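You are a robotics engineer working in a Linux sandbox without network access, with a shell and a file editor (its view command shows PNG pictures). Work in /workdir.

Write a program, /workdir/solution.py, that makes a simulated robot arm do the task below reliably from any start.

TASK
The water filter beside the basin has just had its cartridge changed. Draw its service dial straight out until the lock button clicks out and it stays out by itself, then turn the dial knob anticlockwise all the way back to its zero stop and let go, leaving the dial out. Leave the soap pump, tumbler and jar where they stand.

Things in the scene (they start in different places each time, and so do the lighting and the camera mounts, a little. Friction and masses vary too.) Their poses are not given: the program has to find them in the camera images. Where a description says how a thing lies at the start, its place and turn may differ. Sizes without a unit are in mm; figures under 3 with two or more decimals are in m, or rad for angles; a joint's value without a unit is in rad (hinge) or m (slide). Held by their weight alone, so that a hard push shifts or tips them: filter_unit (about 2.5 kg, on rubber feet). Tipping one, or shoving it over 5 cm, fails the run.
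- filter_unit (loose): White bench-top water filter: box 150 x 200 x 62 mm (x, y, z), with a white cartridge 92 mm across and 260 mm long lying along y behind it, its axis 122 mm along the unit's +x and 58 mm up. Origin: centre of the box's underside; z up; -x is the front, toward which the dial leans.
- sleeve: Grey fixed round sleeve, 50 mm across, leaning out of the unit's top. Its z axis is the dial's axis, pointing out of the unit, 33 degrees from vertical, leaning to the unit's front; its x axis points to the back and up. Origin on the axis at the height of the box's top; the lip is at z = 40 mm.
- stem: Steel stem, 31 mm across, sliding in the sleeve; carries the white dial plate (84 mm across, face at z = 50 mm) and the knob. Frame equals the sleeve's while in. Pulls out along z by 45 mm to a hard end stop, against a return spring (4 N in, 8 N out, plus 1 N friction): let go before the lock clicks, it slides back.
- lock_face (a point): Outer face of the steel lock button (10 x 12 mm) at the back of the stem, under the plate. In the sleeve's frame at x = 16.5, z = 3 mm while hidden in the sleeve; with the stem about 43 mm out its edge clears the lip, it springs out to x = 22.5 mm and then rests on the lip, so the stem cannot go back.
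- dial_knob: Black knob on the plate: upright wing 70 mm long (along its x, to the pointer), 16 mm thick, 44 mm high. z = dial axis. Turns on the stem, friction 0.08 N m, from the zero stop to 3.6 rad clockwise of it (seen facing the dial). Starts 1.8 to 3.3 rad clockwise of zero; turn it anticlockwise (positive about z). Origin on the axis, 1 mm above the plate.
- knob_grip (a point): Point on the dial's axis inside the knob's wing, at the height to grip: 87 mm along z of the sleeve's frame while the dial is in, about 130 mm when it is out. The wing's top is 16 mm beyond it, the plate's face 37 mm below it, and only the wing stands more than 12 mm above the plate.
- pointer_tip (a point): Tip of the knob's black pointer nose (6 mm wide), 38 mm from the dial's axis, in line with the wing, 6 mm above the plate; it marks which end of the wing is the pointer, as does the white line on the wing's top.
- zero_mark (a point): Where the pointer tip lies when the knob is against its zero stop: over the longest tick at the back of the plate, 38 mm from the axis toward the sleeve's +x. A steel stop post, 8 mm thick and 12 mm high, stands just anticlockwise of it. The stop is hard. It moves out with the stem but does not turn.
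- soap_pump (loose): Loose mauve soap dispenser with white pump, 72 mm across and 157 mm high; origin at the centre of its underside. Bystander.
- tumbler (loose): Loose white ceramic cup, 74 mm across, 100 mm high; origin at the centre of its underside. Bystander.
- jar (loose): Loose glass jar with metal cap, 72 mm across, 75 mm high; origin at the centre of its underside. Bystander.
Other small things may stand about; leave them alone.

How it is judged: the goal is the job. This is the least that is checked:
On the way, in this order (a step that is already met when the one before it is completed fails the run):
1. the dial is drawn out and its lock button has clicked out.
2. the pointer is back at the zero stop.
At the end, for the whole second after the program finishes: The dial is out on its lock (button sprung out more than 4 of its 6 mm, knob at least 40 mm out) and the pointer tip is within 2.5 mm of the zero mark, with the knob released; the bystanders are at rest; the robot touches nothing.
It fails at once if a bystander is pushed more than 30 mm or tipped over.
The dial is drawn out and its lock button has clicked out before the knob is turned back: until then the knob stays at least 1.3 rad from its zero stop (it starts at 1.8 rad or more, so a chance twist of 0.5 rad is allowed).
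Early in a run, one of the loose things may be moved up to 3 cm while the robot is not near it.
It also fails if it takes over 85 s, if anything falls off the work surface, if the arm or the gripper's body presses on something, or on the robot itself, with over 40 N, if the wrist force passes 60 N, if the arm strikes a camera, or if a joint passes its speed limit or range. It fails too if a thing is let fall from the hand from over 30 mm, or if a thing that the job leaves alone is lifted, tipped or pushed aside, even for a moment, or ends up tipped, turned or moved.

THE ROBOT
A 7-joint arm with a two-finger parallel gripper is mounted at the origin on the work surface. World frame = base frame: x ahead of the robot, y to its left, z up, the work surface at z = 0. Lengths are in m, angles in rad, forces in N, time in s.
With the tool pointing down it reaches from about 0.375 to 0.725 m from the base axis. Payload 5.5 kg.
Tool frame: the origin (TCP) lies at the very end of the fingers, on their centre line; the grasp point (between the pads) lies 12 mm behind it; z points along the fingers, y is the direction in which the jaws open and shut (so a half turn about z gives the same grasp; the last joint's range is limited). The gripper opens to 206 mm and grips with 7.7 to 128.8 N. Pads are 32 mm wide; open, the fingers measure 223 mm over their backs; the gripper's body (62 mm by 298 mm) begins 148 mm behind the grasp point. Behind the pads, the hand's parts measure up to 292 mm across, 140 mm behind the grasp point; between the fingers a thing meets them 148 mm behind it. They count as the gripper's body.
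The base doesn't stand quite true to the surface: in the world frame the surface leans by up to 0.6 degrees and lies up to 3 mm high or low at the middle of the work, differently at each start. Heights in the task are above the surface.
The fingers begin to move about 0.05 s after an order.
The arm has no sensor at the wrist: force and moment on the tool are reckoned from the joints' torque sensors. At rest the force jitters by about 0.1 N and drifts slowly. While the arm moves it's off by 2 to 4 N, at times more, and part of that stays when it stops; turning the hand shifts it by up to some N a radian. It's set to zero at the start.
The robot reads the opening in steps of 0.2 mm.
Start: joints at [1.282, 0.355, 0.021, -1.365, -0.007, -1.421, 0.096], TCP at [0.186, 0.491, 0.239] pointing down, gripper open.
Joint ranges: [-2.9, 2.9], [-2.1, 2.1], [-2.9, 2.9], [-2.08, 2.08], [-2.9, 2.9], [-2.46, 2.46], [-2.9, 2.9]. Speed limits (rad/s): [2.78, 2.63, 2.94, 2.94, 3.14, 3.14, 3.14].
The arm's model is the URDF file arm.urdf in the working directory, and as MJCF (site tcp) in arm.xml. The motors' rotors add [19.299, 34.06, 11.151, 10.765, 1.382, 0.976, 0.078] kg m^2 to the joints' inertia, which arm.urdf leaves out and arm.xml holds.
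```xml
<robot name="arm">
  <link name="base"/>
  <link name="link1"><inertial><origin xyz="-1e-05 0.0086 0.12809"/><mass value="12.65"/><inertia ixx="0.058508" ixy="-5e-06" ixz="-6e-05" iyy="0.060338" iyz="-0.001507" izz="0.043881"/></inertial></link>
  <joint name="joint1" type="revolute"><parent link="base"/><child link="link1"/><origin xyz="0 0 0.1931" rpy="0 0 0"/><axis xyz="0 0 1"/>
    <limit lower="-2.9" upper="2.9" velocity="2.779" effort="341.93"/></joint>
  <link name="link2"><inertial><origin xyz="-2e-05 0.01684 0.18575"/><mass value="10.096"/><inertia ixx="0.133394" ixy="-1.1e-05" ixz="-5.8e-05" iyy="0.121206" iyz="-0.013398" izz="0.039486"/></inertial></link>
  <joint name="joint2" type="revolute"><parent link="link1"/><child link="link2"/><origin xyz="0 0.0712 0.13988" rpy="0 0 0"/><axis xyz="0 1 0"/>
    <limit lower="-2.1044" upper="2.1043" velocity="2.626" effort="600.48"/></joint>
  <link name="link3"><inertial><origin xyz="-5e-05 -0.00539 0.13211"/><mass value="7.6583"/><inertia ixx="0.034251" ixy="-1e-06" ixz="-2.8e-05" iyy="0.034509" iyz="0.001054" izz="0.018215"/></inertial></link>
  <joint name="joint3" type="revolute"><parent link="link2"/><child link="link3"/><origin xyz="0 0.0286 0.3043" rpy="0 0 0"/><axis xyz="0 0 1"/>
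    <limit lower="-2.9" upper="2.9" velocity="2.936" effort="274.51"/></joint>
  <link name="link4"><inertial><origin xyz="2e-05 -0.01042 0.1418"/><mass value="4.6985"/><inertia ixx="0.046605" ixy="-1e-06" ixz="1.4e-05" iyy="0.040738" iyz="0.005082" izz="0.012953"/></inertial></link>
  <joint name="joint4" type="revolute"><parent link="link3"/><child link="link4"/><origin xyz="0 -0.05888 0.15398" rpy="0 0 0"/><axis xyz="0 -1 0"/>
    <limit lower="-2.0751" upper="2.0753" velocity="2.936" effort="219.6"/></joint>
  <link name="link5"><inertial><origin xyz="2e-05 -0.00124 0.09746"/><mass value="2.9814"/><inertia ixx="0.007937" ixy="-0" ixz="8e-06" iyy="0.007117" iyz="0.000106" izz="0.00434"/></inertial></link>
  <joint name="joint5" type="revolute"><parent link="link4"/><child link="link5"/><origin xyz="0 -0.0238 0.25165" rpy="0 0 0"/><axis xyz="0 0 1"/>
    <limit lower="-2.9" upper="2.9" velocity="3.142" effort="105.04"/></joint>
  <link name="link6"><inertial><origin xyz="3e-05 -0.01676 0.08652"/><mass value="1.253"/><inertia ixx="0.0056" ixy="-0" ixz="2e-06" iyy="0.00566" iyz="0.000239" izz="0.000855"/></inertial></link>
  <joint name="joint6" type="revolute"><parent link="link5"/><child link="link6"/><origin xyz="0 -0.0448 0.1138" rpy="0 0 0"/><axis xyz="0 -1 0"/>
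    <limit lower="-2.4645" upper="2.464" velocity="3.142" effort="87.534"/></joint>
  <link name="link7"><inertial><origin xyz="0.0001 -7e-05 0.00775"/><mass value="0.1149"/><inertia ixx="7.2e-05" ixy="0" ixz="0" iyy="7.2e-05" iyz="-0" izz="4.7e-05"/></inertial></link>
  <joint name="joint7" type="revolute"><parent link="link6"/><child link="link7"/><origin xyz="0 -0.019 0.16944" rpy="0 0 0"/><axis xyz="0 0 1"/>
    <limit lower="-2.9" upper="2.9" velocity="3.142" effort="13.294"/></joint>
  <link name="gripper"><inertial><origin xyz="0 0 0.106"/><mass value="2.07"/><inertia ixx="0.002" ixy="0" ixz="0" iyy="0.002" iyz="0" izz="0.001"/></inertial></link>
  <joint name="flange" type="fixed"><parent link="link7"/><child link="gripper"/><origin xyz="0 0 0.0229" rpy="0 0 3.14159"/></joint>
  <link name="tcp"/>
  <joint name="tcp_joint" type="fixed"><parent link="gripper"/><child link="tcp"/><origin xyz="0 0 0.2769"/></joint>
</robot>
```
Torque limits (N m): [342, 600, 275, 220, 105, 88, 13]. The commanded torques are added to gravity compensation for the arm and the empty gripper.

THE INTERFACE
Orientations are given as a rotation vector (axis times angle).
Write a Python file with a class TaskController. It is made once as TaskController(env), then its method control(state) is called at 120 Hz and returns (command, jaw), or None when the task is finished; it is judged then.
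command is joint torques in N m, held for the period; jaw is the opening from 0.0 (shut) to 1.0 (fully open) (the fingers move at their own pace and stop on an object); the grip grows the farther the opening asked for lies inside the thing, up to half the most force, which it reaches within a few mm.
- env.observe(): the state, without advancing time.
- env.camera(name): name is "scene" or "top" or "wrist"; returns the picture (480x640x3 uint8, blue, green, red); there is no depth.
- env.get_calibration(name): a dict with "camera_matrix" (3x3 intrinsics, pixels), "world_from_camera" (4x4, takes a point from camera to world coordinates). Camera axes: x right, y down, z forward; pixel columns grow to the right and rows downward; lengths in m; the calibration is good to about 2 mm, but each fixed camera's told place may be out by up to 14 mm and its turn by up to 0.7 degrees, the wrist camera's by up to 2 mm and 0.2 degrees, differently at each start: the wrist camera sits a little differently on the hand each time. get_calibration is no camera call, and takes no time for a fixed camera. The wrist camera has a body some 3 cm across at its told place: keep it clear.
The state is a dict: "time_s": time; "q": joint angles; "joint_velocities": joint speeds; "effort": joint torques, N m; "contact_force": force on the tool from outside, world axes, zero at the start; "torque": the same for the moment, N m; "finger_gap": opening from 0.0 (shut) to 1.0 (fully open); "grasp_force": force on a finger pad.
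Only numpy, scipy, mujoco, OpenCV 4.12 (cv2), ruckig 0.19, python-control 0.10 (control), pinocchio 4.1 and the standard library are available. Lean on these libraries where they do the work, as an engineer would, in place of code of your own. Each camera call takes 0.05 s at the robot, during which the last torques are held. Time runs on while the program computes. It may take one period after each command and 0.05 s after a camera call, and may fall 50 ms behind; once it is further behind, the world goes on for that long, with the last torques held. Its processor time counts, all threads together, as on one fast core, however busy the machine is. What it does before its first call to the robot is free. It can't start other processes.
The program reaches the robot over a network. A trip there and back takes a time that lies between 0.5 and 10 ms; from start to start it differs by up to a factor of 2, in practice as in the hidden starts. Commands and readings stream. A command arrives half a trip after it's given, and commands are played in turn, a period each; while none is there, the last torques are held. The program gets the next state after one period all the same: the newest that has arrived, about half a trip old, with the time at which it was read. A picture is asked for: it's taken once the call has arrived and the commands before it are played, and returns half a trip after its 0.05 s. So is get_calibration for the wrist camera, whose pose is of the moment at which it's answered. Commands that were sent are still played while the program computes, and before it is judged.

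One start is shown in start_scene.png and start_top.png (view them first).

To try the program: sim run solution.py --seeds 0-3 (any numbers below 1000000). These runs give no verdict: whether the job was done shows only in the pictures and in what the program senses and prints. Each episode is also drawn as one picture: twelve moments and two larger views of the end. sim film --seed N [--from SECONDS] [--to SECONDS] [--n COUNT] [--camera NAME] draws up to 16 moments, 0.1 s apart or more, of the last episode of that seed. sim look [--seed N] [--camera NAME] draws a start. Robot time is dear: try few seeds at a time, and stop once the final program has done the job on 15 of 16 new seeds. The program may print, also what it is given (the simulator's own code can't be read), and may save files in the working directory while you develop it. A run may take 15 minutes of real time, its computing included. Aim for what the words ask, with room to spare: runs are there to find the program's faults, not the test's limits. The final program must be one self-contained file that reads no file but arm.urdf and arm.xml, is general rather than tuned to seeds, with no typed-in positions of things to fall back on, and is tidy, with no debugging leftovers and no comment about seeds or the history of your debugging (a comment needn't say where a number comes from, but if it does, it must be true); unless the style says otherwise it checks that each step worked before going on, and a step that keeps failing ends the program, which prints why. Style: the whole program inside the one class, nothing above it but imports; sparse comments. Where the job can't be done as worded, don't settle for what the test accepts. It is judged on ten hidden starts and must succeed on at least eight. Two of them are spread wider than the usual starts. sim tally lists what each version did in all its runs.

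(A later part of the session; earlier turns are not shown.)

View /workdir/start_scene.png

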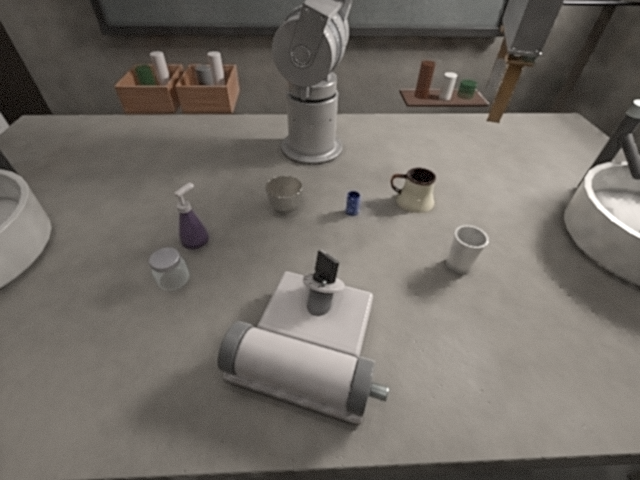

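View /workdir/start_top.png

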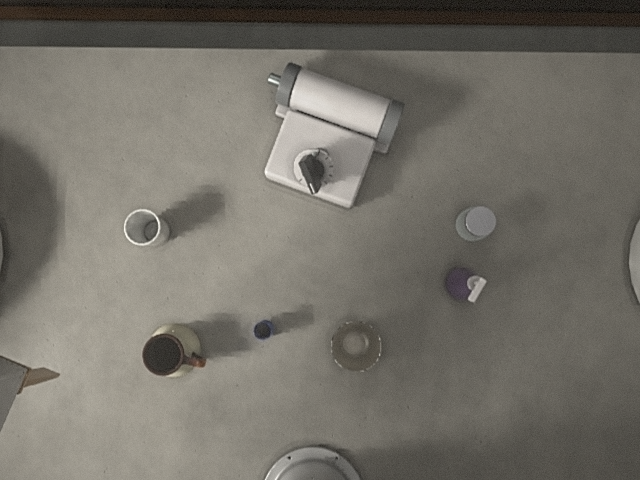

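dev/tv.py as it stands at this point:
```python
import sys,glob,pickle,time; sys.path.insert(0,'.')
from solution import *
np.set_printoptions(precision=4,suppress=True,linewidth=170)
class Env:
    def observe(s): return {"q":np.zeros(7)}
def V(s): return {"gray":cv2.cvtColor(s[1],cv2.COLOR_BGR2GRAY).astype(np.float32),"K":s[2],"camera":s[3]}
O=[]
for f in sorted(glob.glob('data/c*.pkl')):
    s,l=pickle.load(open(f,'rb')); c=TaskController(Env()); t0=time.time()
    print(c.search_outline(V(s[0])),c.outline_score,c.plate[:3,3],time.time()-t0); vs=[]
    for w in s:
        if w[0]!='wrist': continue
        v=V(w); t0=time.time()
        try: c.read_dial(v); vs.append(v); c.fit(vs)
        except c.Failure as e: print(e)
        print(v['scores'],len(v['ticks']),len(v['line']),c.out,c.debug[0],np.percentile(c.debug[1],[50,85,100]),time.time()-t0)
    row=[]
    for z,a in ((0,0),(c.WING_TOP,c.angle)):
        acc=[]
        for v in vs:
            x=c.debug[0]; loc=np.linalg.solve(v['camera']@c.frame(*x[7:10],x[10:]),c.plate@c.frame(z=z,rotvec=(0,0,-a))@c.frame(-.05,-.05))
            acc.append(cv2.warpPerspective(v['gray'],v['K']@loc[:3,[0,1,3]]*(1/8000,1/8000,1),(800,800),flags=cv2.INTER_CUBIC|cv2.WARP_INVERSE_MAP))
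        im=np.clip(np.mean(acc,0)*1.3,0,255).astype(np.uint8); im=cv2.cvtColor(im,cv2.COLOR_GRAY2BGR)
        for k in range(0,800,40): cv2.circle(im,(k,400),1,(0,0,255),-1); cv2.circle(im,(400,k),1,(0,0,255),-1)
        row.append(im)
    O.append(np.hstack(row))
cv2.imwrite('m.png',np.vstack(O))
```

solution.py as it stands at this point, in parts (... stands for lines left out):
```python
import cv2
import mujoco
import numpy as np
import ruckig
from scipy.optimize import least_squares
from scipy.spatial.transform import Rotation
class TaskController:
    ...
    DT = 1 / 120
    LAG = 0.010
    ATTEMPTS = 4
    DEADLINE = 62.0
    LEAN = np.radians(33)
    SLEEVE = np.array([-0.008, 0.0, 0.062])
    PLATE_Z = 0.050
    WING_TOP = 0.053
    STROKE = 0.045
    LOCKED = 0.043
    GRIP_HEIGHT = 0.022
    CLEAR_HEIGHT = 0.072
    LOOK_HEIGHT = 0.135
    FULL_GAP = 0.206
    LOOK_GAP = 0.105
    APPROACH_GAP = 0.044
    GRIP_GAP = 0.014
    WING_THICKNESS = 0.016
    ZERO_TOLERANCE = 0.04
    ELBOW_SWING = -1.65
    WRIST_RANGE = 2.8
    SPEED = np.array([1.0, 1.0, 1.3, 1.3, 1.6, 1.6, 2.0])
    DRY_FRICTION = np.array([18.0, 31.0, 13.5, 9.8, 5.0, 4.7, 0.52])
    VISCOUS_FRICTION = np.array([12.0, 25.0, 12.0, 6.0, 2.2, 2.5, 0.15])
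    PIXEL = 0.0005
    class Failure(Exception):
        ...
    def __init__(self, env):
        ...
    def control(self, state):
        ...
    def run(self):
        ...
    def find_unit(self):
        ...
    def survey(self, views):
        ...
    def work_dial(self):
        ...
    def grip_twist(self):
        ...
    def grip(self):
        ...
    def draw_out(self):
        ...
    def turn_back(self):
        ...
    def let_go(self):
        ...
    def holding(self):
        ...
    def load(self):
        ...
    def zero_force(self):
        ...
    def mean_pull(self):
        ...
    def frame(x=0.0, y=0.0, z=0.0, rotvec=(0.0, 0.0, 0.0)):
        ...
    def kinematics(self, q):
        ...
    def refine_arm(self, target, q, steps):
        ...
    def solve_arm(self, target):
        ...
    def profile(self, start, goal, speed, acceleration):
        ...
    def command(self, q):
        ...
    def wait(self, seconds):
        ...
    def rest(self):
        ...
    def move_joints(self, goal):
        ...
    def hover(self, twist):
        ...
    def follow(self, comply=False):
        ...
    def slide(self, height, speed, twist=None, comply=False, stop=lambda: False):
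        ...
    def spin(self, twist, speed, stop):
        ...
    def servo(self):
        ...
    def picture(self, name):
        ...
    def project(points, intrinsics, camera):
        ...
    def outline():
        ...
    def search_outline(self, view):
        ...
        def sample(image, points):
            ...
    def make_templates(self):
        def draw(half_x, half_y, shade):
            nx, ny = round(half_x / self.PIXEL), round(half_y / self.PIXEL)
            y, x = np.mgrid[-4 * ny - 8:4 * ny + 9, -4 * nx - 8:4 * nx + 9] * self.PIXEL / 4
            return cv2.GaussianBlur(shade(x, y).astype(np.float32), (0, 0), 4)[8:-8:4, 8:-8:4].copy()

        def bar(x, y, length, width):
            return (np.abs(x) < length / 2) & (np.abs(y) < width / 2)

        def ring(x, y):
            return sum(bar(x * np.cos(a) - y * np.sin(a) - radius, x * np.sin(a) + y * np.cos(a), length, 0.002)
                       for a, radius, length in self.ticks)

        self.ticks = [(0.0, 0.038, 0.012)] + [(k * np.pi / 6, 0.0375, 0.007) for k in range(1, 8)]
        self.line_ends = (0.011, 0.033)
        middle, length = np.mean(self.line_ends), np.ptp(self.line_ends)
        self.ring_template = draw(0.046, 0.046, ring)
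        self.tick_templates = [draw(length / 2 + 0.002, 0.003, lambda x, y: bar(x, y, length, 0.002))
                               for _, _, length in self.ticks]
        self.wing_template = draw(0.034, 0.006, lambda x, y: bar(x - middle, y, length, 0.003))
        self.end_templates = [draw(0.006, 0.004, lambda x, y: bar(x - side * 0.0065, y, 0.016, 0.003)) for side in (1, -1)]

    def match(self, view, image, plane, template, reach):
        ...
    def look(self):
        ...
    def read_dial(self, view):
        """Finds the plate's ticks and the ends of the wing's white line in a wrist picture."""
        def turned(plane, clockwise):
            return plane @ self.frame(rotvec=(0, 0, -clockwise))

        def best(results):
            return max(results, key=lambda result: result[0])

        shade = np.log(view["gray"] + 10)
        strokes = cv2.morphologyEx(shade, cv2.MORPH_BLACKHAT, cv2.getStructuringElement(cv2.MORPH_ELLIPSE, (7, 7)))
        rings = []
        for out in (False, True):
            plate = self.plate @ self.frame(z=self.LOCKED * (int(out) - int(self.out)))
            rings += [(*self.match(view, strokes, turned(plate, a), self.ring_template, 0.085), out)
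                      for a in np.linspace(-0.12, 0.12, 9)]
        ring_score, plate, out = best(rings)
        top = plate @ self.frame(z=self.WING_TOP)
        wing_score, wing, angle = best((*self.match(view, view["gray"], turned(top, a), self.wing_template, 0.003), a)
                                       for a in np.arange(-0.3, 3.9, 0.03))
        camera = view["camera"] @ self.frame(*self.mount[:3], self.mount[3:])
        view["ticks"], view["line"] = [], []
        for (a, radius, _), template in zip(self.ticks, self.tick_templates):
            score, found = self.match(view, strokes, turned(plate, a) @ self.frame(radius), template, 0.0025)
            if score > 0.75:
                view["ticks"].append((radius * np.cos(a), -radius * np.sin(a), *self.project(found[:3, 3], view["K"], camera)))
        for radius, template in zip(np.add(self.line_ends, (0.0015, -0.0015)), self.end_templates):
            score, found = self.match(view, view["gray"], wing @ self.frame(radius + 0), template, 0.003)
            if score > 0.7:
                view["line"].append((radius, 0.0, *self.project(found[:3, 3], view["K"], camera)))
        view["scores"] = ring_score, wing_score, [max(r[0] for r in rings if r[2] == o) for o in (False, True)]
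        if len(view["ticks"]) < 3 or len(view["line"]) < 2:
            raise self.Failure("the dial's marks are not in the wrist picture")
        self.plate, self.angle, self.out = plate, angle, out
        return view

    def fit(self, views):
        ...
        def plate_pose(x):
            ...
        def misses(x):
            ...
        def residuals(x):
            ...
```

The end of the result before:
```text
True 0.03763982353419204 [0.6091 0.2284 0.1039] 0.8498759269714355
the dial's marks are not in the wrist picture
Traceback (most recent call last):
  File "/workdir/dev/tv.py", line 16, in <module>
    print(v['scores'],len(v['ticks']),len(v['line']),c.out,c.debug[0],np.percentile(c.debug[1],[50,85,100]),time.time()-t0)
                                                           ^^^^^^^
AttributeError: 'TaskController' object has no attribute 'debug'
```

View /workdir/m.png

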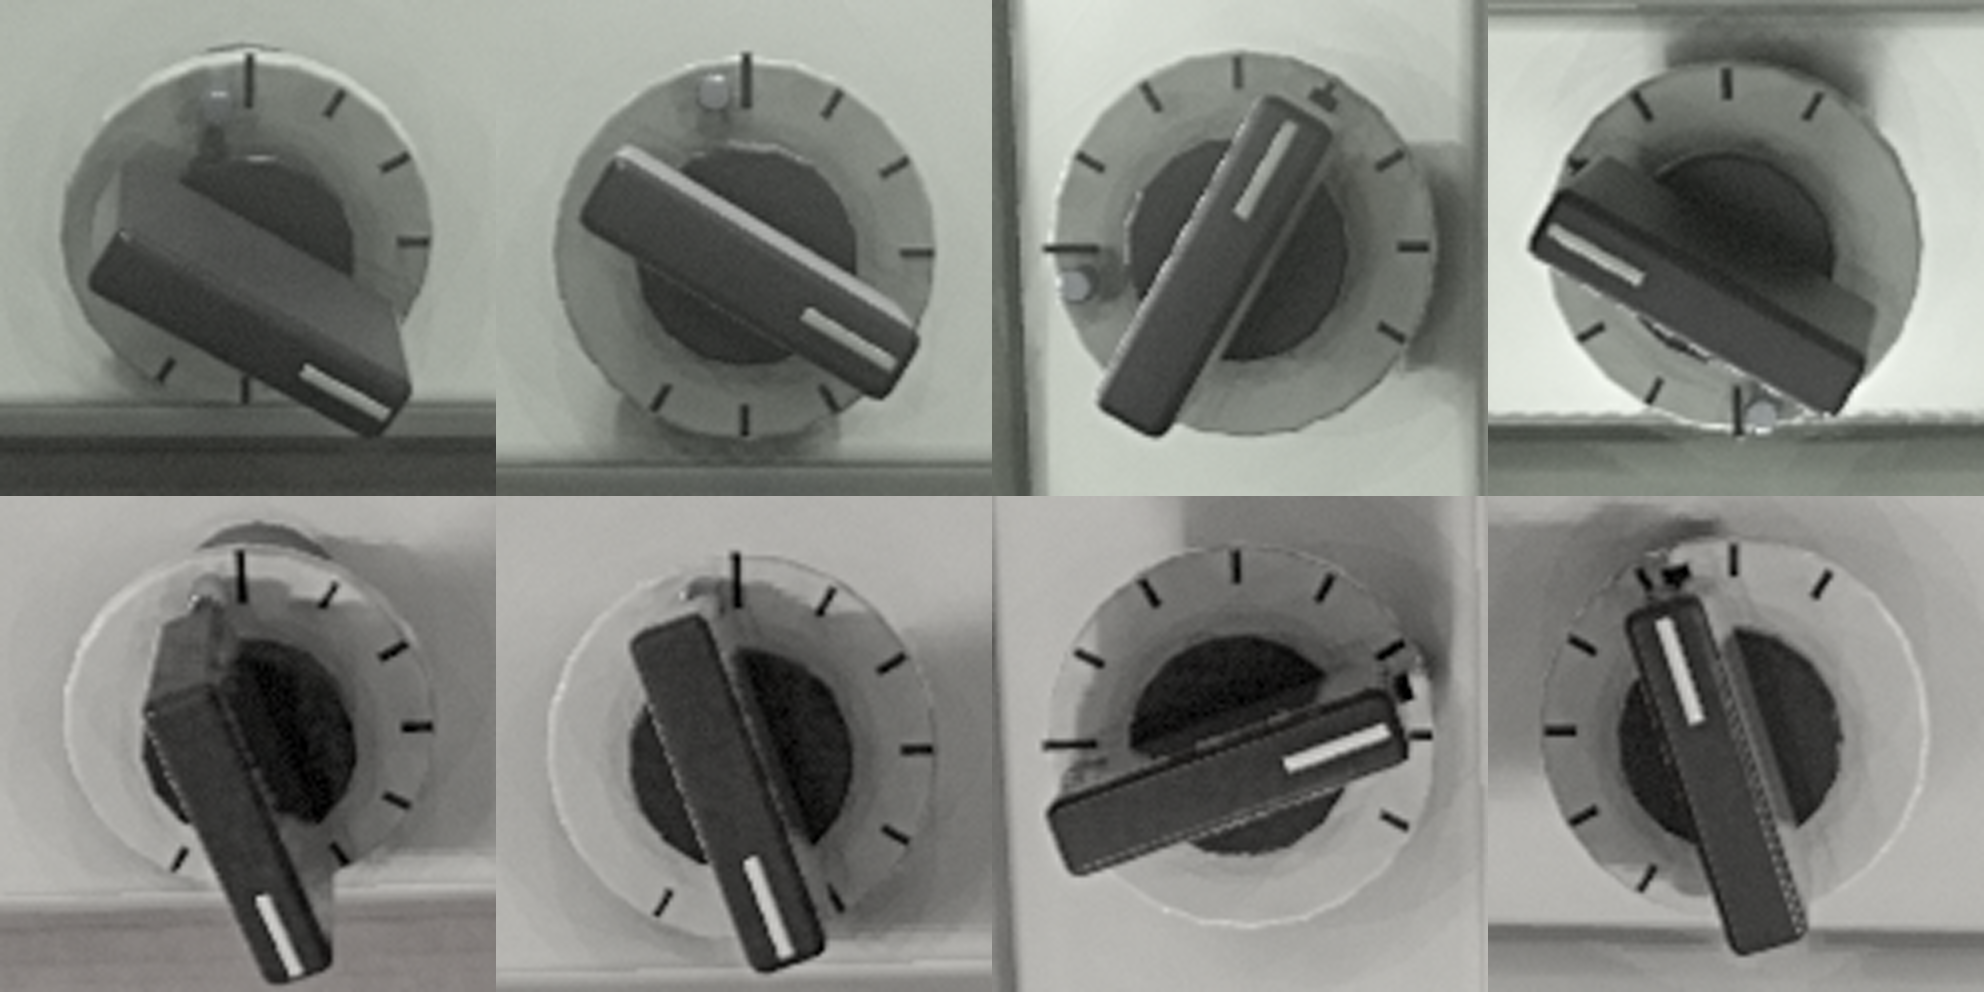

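```bash
cd /workdir; sed -i 's/c=TaskController(Env());/c=TaskController(Env()); c.debug=(np.zeros(13),[0]);/' dev/tv.py; python dev/tv.py
```

```text
True 0.03763982353419204 [0.6091 0.2284 0.1039] 0.7923471927642822
the dial's marks are not in the wrist picture
(0.5008201003074646, 0.8328651785850525, [0.5008201003074646, 0.18183089792728424]) 6 1 False [0. 0. 0. 0. 0. 0. 0. 0. 0. 0. 0. 0. 0.] [0. 0. 0.] 0.2532649040222168
the dial's marks are not in the wrist picture
(0.5694093704223633, 0.7682767510414124, [0.5694093704223633, 0.23684820532798767]) 7 1 False [0. 0. 0. 0. 0. 0. 0. 0. 0. 0. 0. 0. 0.] [0. 0. 0.] 0.2668418884277344
the dial's marks are not in the wrist picture
(0.528906524181366, 0.6999102830886841, [0.528906524181366, 0.2622138261795044]) 7 1 False [0. 0. 0. 0. 0. 0. 0. 0. 0. 0. 0. 0. 0.] [0. 0. 0.] 0.2689077854156494
the dial's marks are not in the wrist picture
(0.46076372265815735, 0.5442502498626709, [0.46076372265815735, 0.24453188478946686]) 5 1 False [0. 0. 0. 0. 0. 0. 0. 0. 0. 0. 0. 0. 0.] [0. 0. 0.] 0.2721433639526367
numpy/_core/fromnumeric.py:3860: RuntimeWarning: Mean of empty slice.
  return _methods._mean(a, axis=axis, dtype=dtype,
numpy/_core/_methods.py:144: RuntimeWarning: invalid value encountered in scalar divide
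  ret = ret.dtype.type(ret / rcount)
/workdir/dev/tv.py:23: RuntimeWarning: invalid value encountered in cast
  im=np.clip(np.mean(acc,0)*1.3,0,255).astype(np.uint8); im=cv2.cvtColor(im,cv2.COLOR_GRAY2BGR)
Traceback (most recent call last):
  File "/workdir/dev/tv.py", line 23, in <module>
    im=np.clip(np.mean(acc,0)*1.3,0,255).astype(np.uint8); im=cv2.cvtColor(im,cv2.COLOR_GRAY2BGR)
                                                              ~~~~~~~~~~~~^^^^^^^^^^^^^^^^^^^^^^^
cv2.error: OpenCV(4.12.0) :-1: error: (-5:Bad argument) in function 'cvtColor'
> Overload resolution failed:
>  - src is not a numpy array, neither a scalar
>  - Expected Ptr<cv::UMat> for argument 'src'
```

```bash
cd /workdir; python - <<'E'
s=open('solution.py').read()
s=s.replace("""        self.line_ends = (0.011, 0.033)
        middle, length = np.mean(self.line_ends), np.ptp(self.line_ends)
""","""        self.line_marks = (0.014, 0.028)
""")
s=s.replace("""        self.wing_template = draw(0.034, 0.006, lambda x, y: bar(x - middle, y, length, 0.003))
        self.end_templates = [draw(0.006, 0.004, lambda x, y: bar(x - side * 0.0065, y, 0.016, 0.003)) for side in (1, -1)]
""","""        self.wing_template = draw(0.033, 0.005, line)
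        self.end_templates = [draw(0.006, 0.004, lambda x, y: line(x + radius, y)) for radius in self.line_marks]
""")
s=s.replace("""        self.ticks = [(0.0""","""        def line(x, y):
            return bar(x - 0.022, y, 0.022, 0.003)

        self.ticks = [(0.0""")
s=s.replace("np.add(self.line_ends, (0.0015, -0.0015))","self.line_marks").replace("radius + 0)","radius)")
open('solution.py','w').write(s)
E
python dev/tv.py
```

View /workdir/m.png

```text
True 0.03763982353419204 [0.6091 0.2284 0.1039] 0.7055299282073975
(0.5008201003074646, 0.9164628386497498, [0.5008201003074646, 0.18183089792728424]) 6 2 False [ 0.6429  0.2006  0.0999  0.0009  0.0002  0.3619  2.064   0.     -0.     -0.0004  0.0001  0.0002 -0.    ] [0.1763 0.7749 1.3563] 0.25755906105041504
(0.6599076986312866, 0.9313480257987976, [0.6599076986312866, 0.3341676890850067]) 7 2 False [ 0.6433  0.2009  0.1026  0.0005  0.0005  0.3614  2.0662  0.     -0.0003 -0.0039  0.0006 -0.0001 -0.0004] [0.2365 0.8485 1.3814] 0.2624375820159912
(0.6194539666175842, 0.9218933582305908, [0.6194539666175842, 0.26349198818206787]) 7 2 False [ 0.645   0.1994  0.1028  0.      0.002   0.3609  2.0712  0.0017 -0.0011 -0.0048  0.0011  0.0005 -0.0004] [0.2404 0.9237 1.323 ] 0.23842763900756836
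(0.5226689577102661, 0.9324684143066406, [0.5226689577102661, 0.2831316888332367]) 6 2 False [ 0.645   0.1994  0.1029 -0.0005  0.004   0.3608  2.0728  0.0016 -0.0015 -0.0053  0.0001  0.0007 -0.0002] [0.2414 1.03   1.2522] 0.23844647407531738
True 0.03762360321433484 [ 0.5191 -0.1284  0.1039] 0.653630256652832
(0.538268506526947, 0.9631839990615845, [0.538268506526947, 0.24845024943351746]) 7 2 False [ 0.5227 -0.1213  0.0956  0.0023 -0.004  -0.3278  2.8382  0.     -0.     -0.0005 -0.0003  0.0005 -0.    ] [0.1407 0.5659 0.9986] 0.2321150302886963
(0.6100114583969116, 0.9617245197296143, [0.6100114583969116, 0.28890490531921387]) 7 2 False [ 0.5223 -0.1212  0.1018  0.0029 -0.0051 -0.3271  2.8396  0.      0.     -0.0061 -0.0002  0.0006 -0.0001] [0.2014 0.6355 0.9989] 0.25350475311279297
(0.5843676924705505, 0.9280394315719604, [0.5843676924705505, 0.24496187269687653]) 7 2 False [ 0.5243 -0.1213  0.1022  0.0049 -0.0046 -0.3272  2.8398 -0.0003 -0.0014 -0.0064  0.0011 -0.0002 -0.0002] [0.2249 0.6976 1.1267] 0.27313971519470215
(0.542970597743988, 0.9493505358695984, [0.542970597743988, 0.24943037331104279]) 7 2 False [ 0.5243 -0.1213  0.1023  0.0062 -0.0047 -0.3266  2.8366  0.0001 -0.0016 -0.0063  0.0006 -0.0011 -0.0005] [0.1962 0.8    1.2019] 0.30130958557128906
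```

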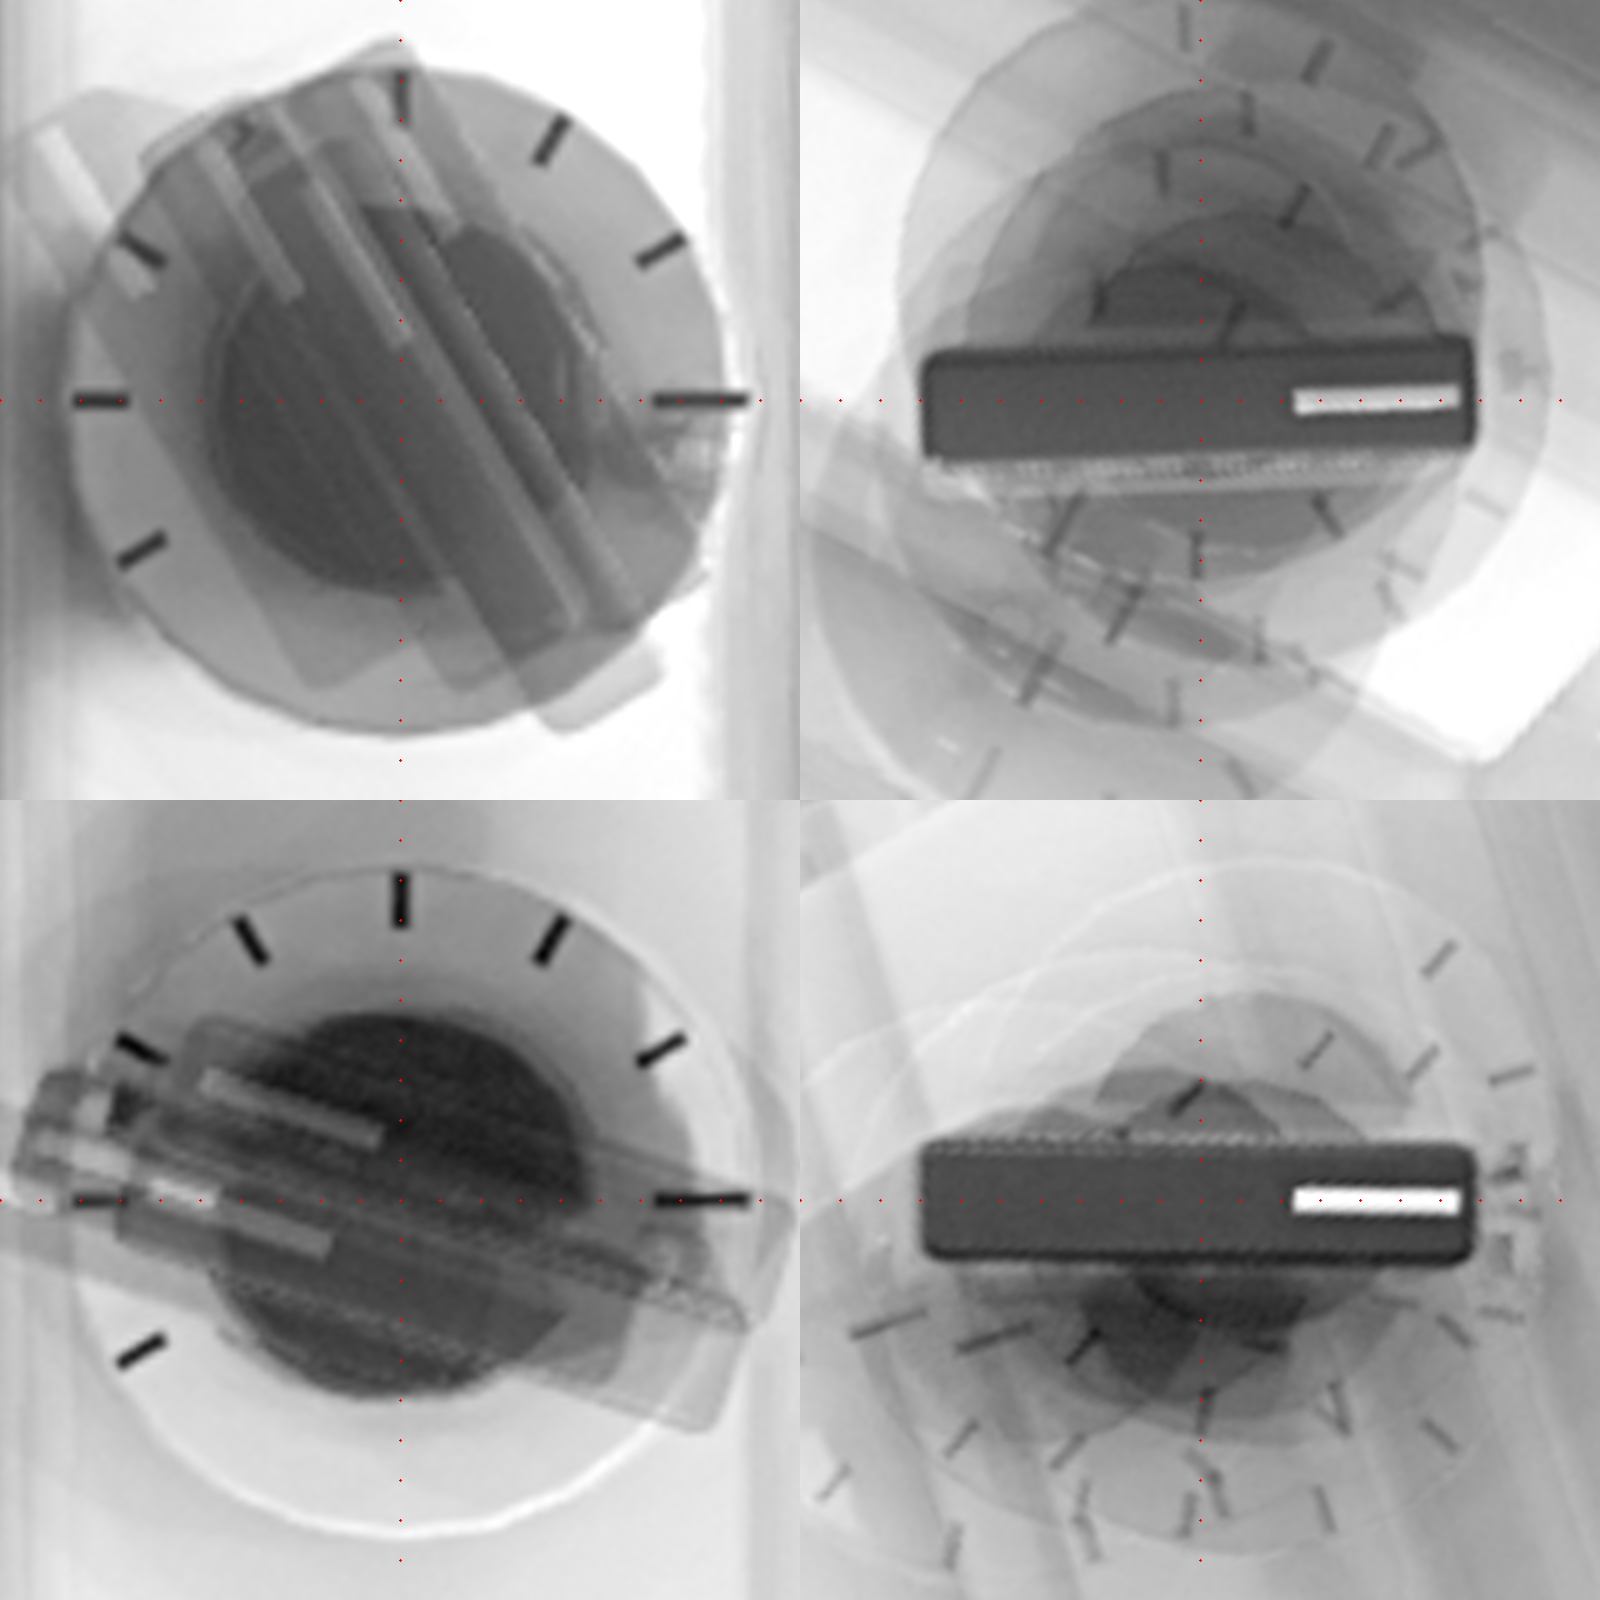

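```bash
cd /workdir; sed -i 's/0.0375, 0.007/0.038, 0.007/; s/bar(x - 0.022, y, 0.022, 0.003)/bar(x - 0.0225, y, 0.021, 0.003)/; s/self.line_marks = (0.014, 0.028)/self.line_marks = (0.015, 0.028)/' solution.py; for z in 0.052 0.053 0.0535 0.054; do echo $z; sed "s/^class Env/TaskController.WING_TOP=$z\nclass Env/" dev/tv.py > /tmp/tv.py; python /tmp/tv.py | sed -n '5p;10p' | cut -c88-; done; python dev/tv.py
```

View /workdir/m.png

```text
0.052
False [ 0.6456  0.1992  0.1028 -0.0009  0.0124  0.3612  2.0979  0.0024 -0.0024 -0.0096 -0.002  -0.0005 -0.0005] [0.2265 0.3569 0.9382] 0.3189990520477295
 False [ 0.5244 -0.1212  0.1023  0.0041 -0.0032 -0.3287  2.8283  0.0008 -0.0033 -0.0105 -0.0034 -0.0021 -0.0007] [0.1717 0.2999 1.1556] 0.2999279499053955
0.053
lse [ 0.6457  0.1992  0.1027 -0.0021  0.0111  0.3601  2.0949  0.0022 -0.0019 -0.0097 -0.0007  0.     -0.0003] [0.2013 0.3032 0.6188] 0.30541062355041504
False [ 0.5246 -0.1212  0.1021  0.0046 -0.0026 -0.3285  2.8285  0.0006 -0.0023 -0.0107 -0.0011 -0.0016 -0.0006] [0.1493 0.2901 1.1766] 0.3296637535095215
0.0535
False [ 0.6458  0.1992  0.1025 -0.0027  0.0103  0.3596  2.0922  0.0021 -0.0016 -0.0097 -0.      0.0003 -0.0002] [0.2042 0.2751 0.5484] 0.27366065979003906
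 False [ 0.5247 -0.1212  0.1019  0.0035 -0.002  -0.3294  2.8245  0.0005 -0.0019 -0.0107 -0.0002 -0.0014 -0.0006] [0.1474 0.3054 1.1799] 0.29839468002319336
0.054
 False [ 0.6459  0.1993  0.1024 -0.0034  0.0095  0.359   2.0899  0.002  -0.0012 -0.0097  0.0008  0.0006 -0.0001] [0.2084 0.3506 0.5613] 0.31183886528015137
lse [ 0.5247 -0.1213  0.1018  0.0028 -0.0015 -0.33    2.8216  0.0004 -0.0016 -0.0108  0.0005 -0.0011 -0.0005] [0.1473 0.3    1.1843] 0.2825582027435303
True 0.03763982353419204 [0.6091 0.2284 0.1039] 0.8451189994812012
(0.46253007650375366, 0.9168837070465088, [0.46253007650375366, 0.18248631060123444]) 6 2 False [ 0.6439  0.2009  0.095  -0.0003  0.0012  0.3603  2.0848  0.     -0.     -0.0005  0.0003  0.     -0.    ] [0.134  0.376  0.4411] 0.3162198066711426
(0.6726548075675964, 0.9557548761367798, [0.6726548075675964, 0.33841708302497864]) 7 2 False [ 0.6442  0.2013  0.1024 -0.0014  0.0027  0.3595  2.085   0.     -0.0004 -0.0085  0.0012 -0.0003 -0.0003] [0.1735 0.3077 0.5841] 0.2997767925262451
(0.5991384387016296, 0.9391819834709167, [0.5991384387016296, 0.23031993210315704]) 7 2 False [ 0.6457  0.1992  0.1025 -0.0021  0.0071  0.3597  2.0908  0.0024 -0.0012 -0.0093  0.0008 -0.0002 -0.0005] [0.1558 0.3063 0.6448] 0.349931001663208
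(0.5107776522636414, 0.932615339756012, [0.5107776522636414, 0.254882276058197]) 6 2 False [ 0.6457  0.1992  0.1027 -0.0021  0.0111  0.3601  2.0949  0.0022 -0.0019 -0.0097 -0.0007  0.     -0.0003] [0.2013 0.3032 0.6188] 0.33551573753356934
True 0.03762360321433484 [ 0.5191 -0.1284  0.1039] 0.7957849502563477
(0.5075483918190002, 0.9773660898208618, [0.5075483918190002, 0.24828821420669556]) 7 2 False [ 0.5232 -0.121   0.0917  0.0008 -0.0072 -0.3286  2.8346  0.     -0.     -0.0005 -0.0005  0.0003 -0.    ] [0.1467 0.1909 0.4021] 0.2696573734283447
(0.623236358165741, 0.977264404296875, [0.623236358165741, 0.2849689722061157]) 7 2 False [ 0.5229 -0.1209  0.1016  0.0009 -0.0045 -0.3291  2.8312  0.     -0.0001 -0.0104 -0.0001  0.0002 -0.    ] [0.1447 0.2315 0.5601] 0.2649531364440918
(0.5620855689048767, 0.9506872892379761, [0.5620855689048767, 0.24682119488716125]) 7 2 False [ 0.5246 -0.1213  0.102   0.0029 -0.0032 -0.3295  2.8304  0.0002 -0.0018 -0.0106  0.0001 -0.0007 -0.0003] [0.1411 0.2248 0.6434] 0.2714676856994629
(0.5131804943084717, 0.9557499885559082, [0.5131804943084717, 0.2505868971347809]) 7 2 False [ 0.5246 -0.1212  0.1021  0.0046 -0.0026 -0.3285  2.8285  0.0006 -0.0023 -0.0107 -0.0011 -0.0016 -0.0006] [0.1493 0.2901 1.1766] 0.28905200958251953
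```

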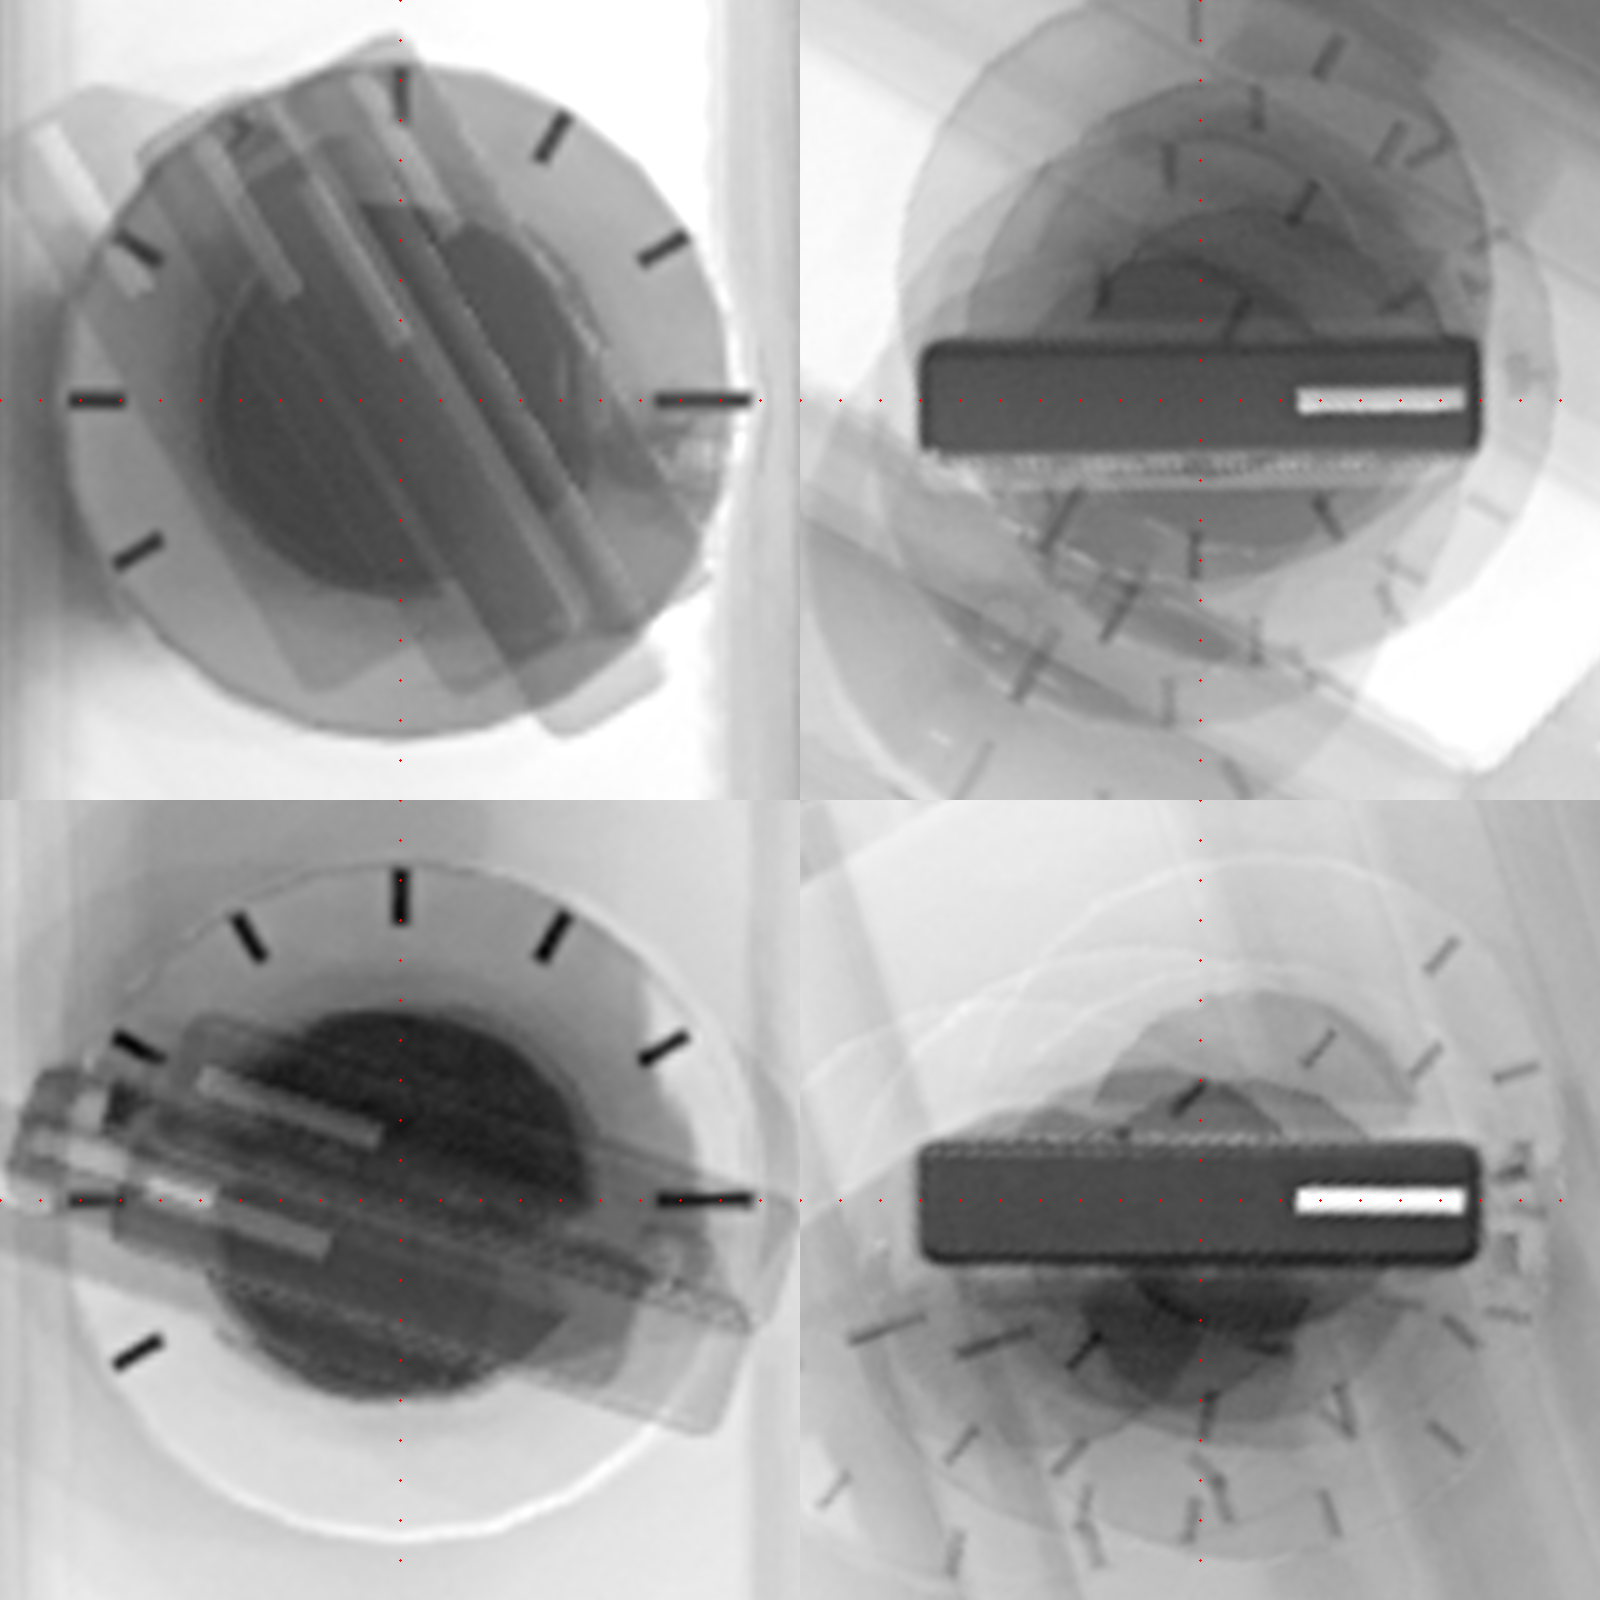

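```bash
cd /workdir; cat > dev/tb.py <<'E'
exec(open('dev/tv.py').read().split("O=[]")[0])
O=[]
for f in sorted(glob.glob('data/c*.pkl')):
    s,l=pickle.load(open(f,'rb')); c=TaskController(Env()); c.search_outline(V(s[0])); vs=[]
    for w in s:
        if w[0]=='wrist': v=V(w); c.read_dial(v); vs.append(v); c.fit(vs)
    print(v['K'])
    U=c.plate@c.frame(z=-.05)@c.frame(rotvec=(0,c.LEAN,0))@c.frame(*-c.SLEEVE)
    row=[]
    for v in vs[:2]:
        im=cv2.cvtColor(cv2.resize(v['gray'],None,fx=3,fy=3,interpolation=cv2.INTER_CUBIC),cv2.COLOR_GRAY2BGR)
        def pl(P):
            u=c.project(np.array(P)/1000@U[:3,:3].T+U[:3,3],v['K'],v['camera'])*3+1
            cv2.polylines(im,[(u*16).astype(np.int32)],True,(0,0,255),1,cv2.LINE_AA,4)
        for z in (62,0): pl([(-75,-100,z),(-75,100,z),(75,100,z),(75,-100,z)])
        for y in (-130,130): pl([(122+46*np.sin(a),y,58+46*np.cos(a)) for a in np.linspace(0,6.28,30)])
        row.append(im[0:950,400:1450])
    O.append(np.hstack(row))
cv2.imwrite('m.png',np.vstack(O))
E
python dev/tb.py
```

View /workdir/m.png

```text
[[500.8331   0.     319.8029]
 [  0.     500.8331 230.7231]
 [  0.       0.       1.    ]]
[[500.8331   0.     319.8029]
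 [  0.     500.8331 230.7231]
 [  0.       0.       1.    ]]
[ WARN:0@5.663] global loadsave.cpp:1063 imwrite_ Unsupported depth image for selected encoder is fallbacked to CV_8U.
```

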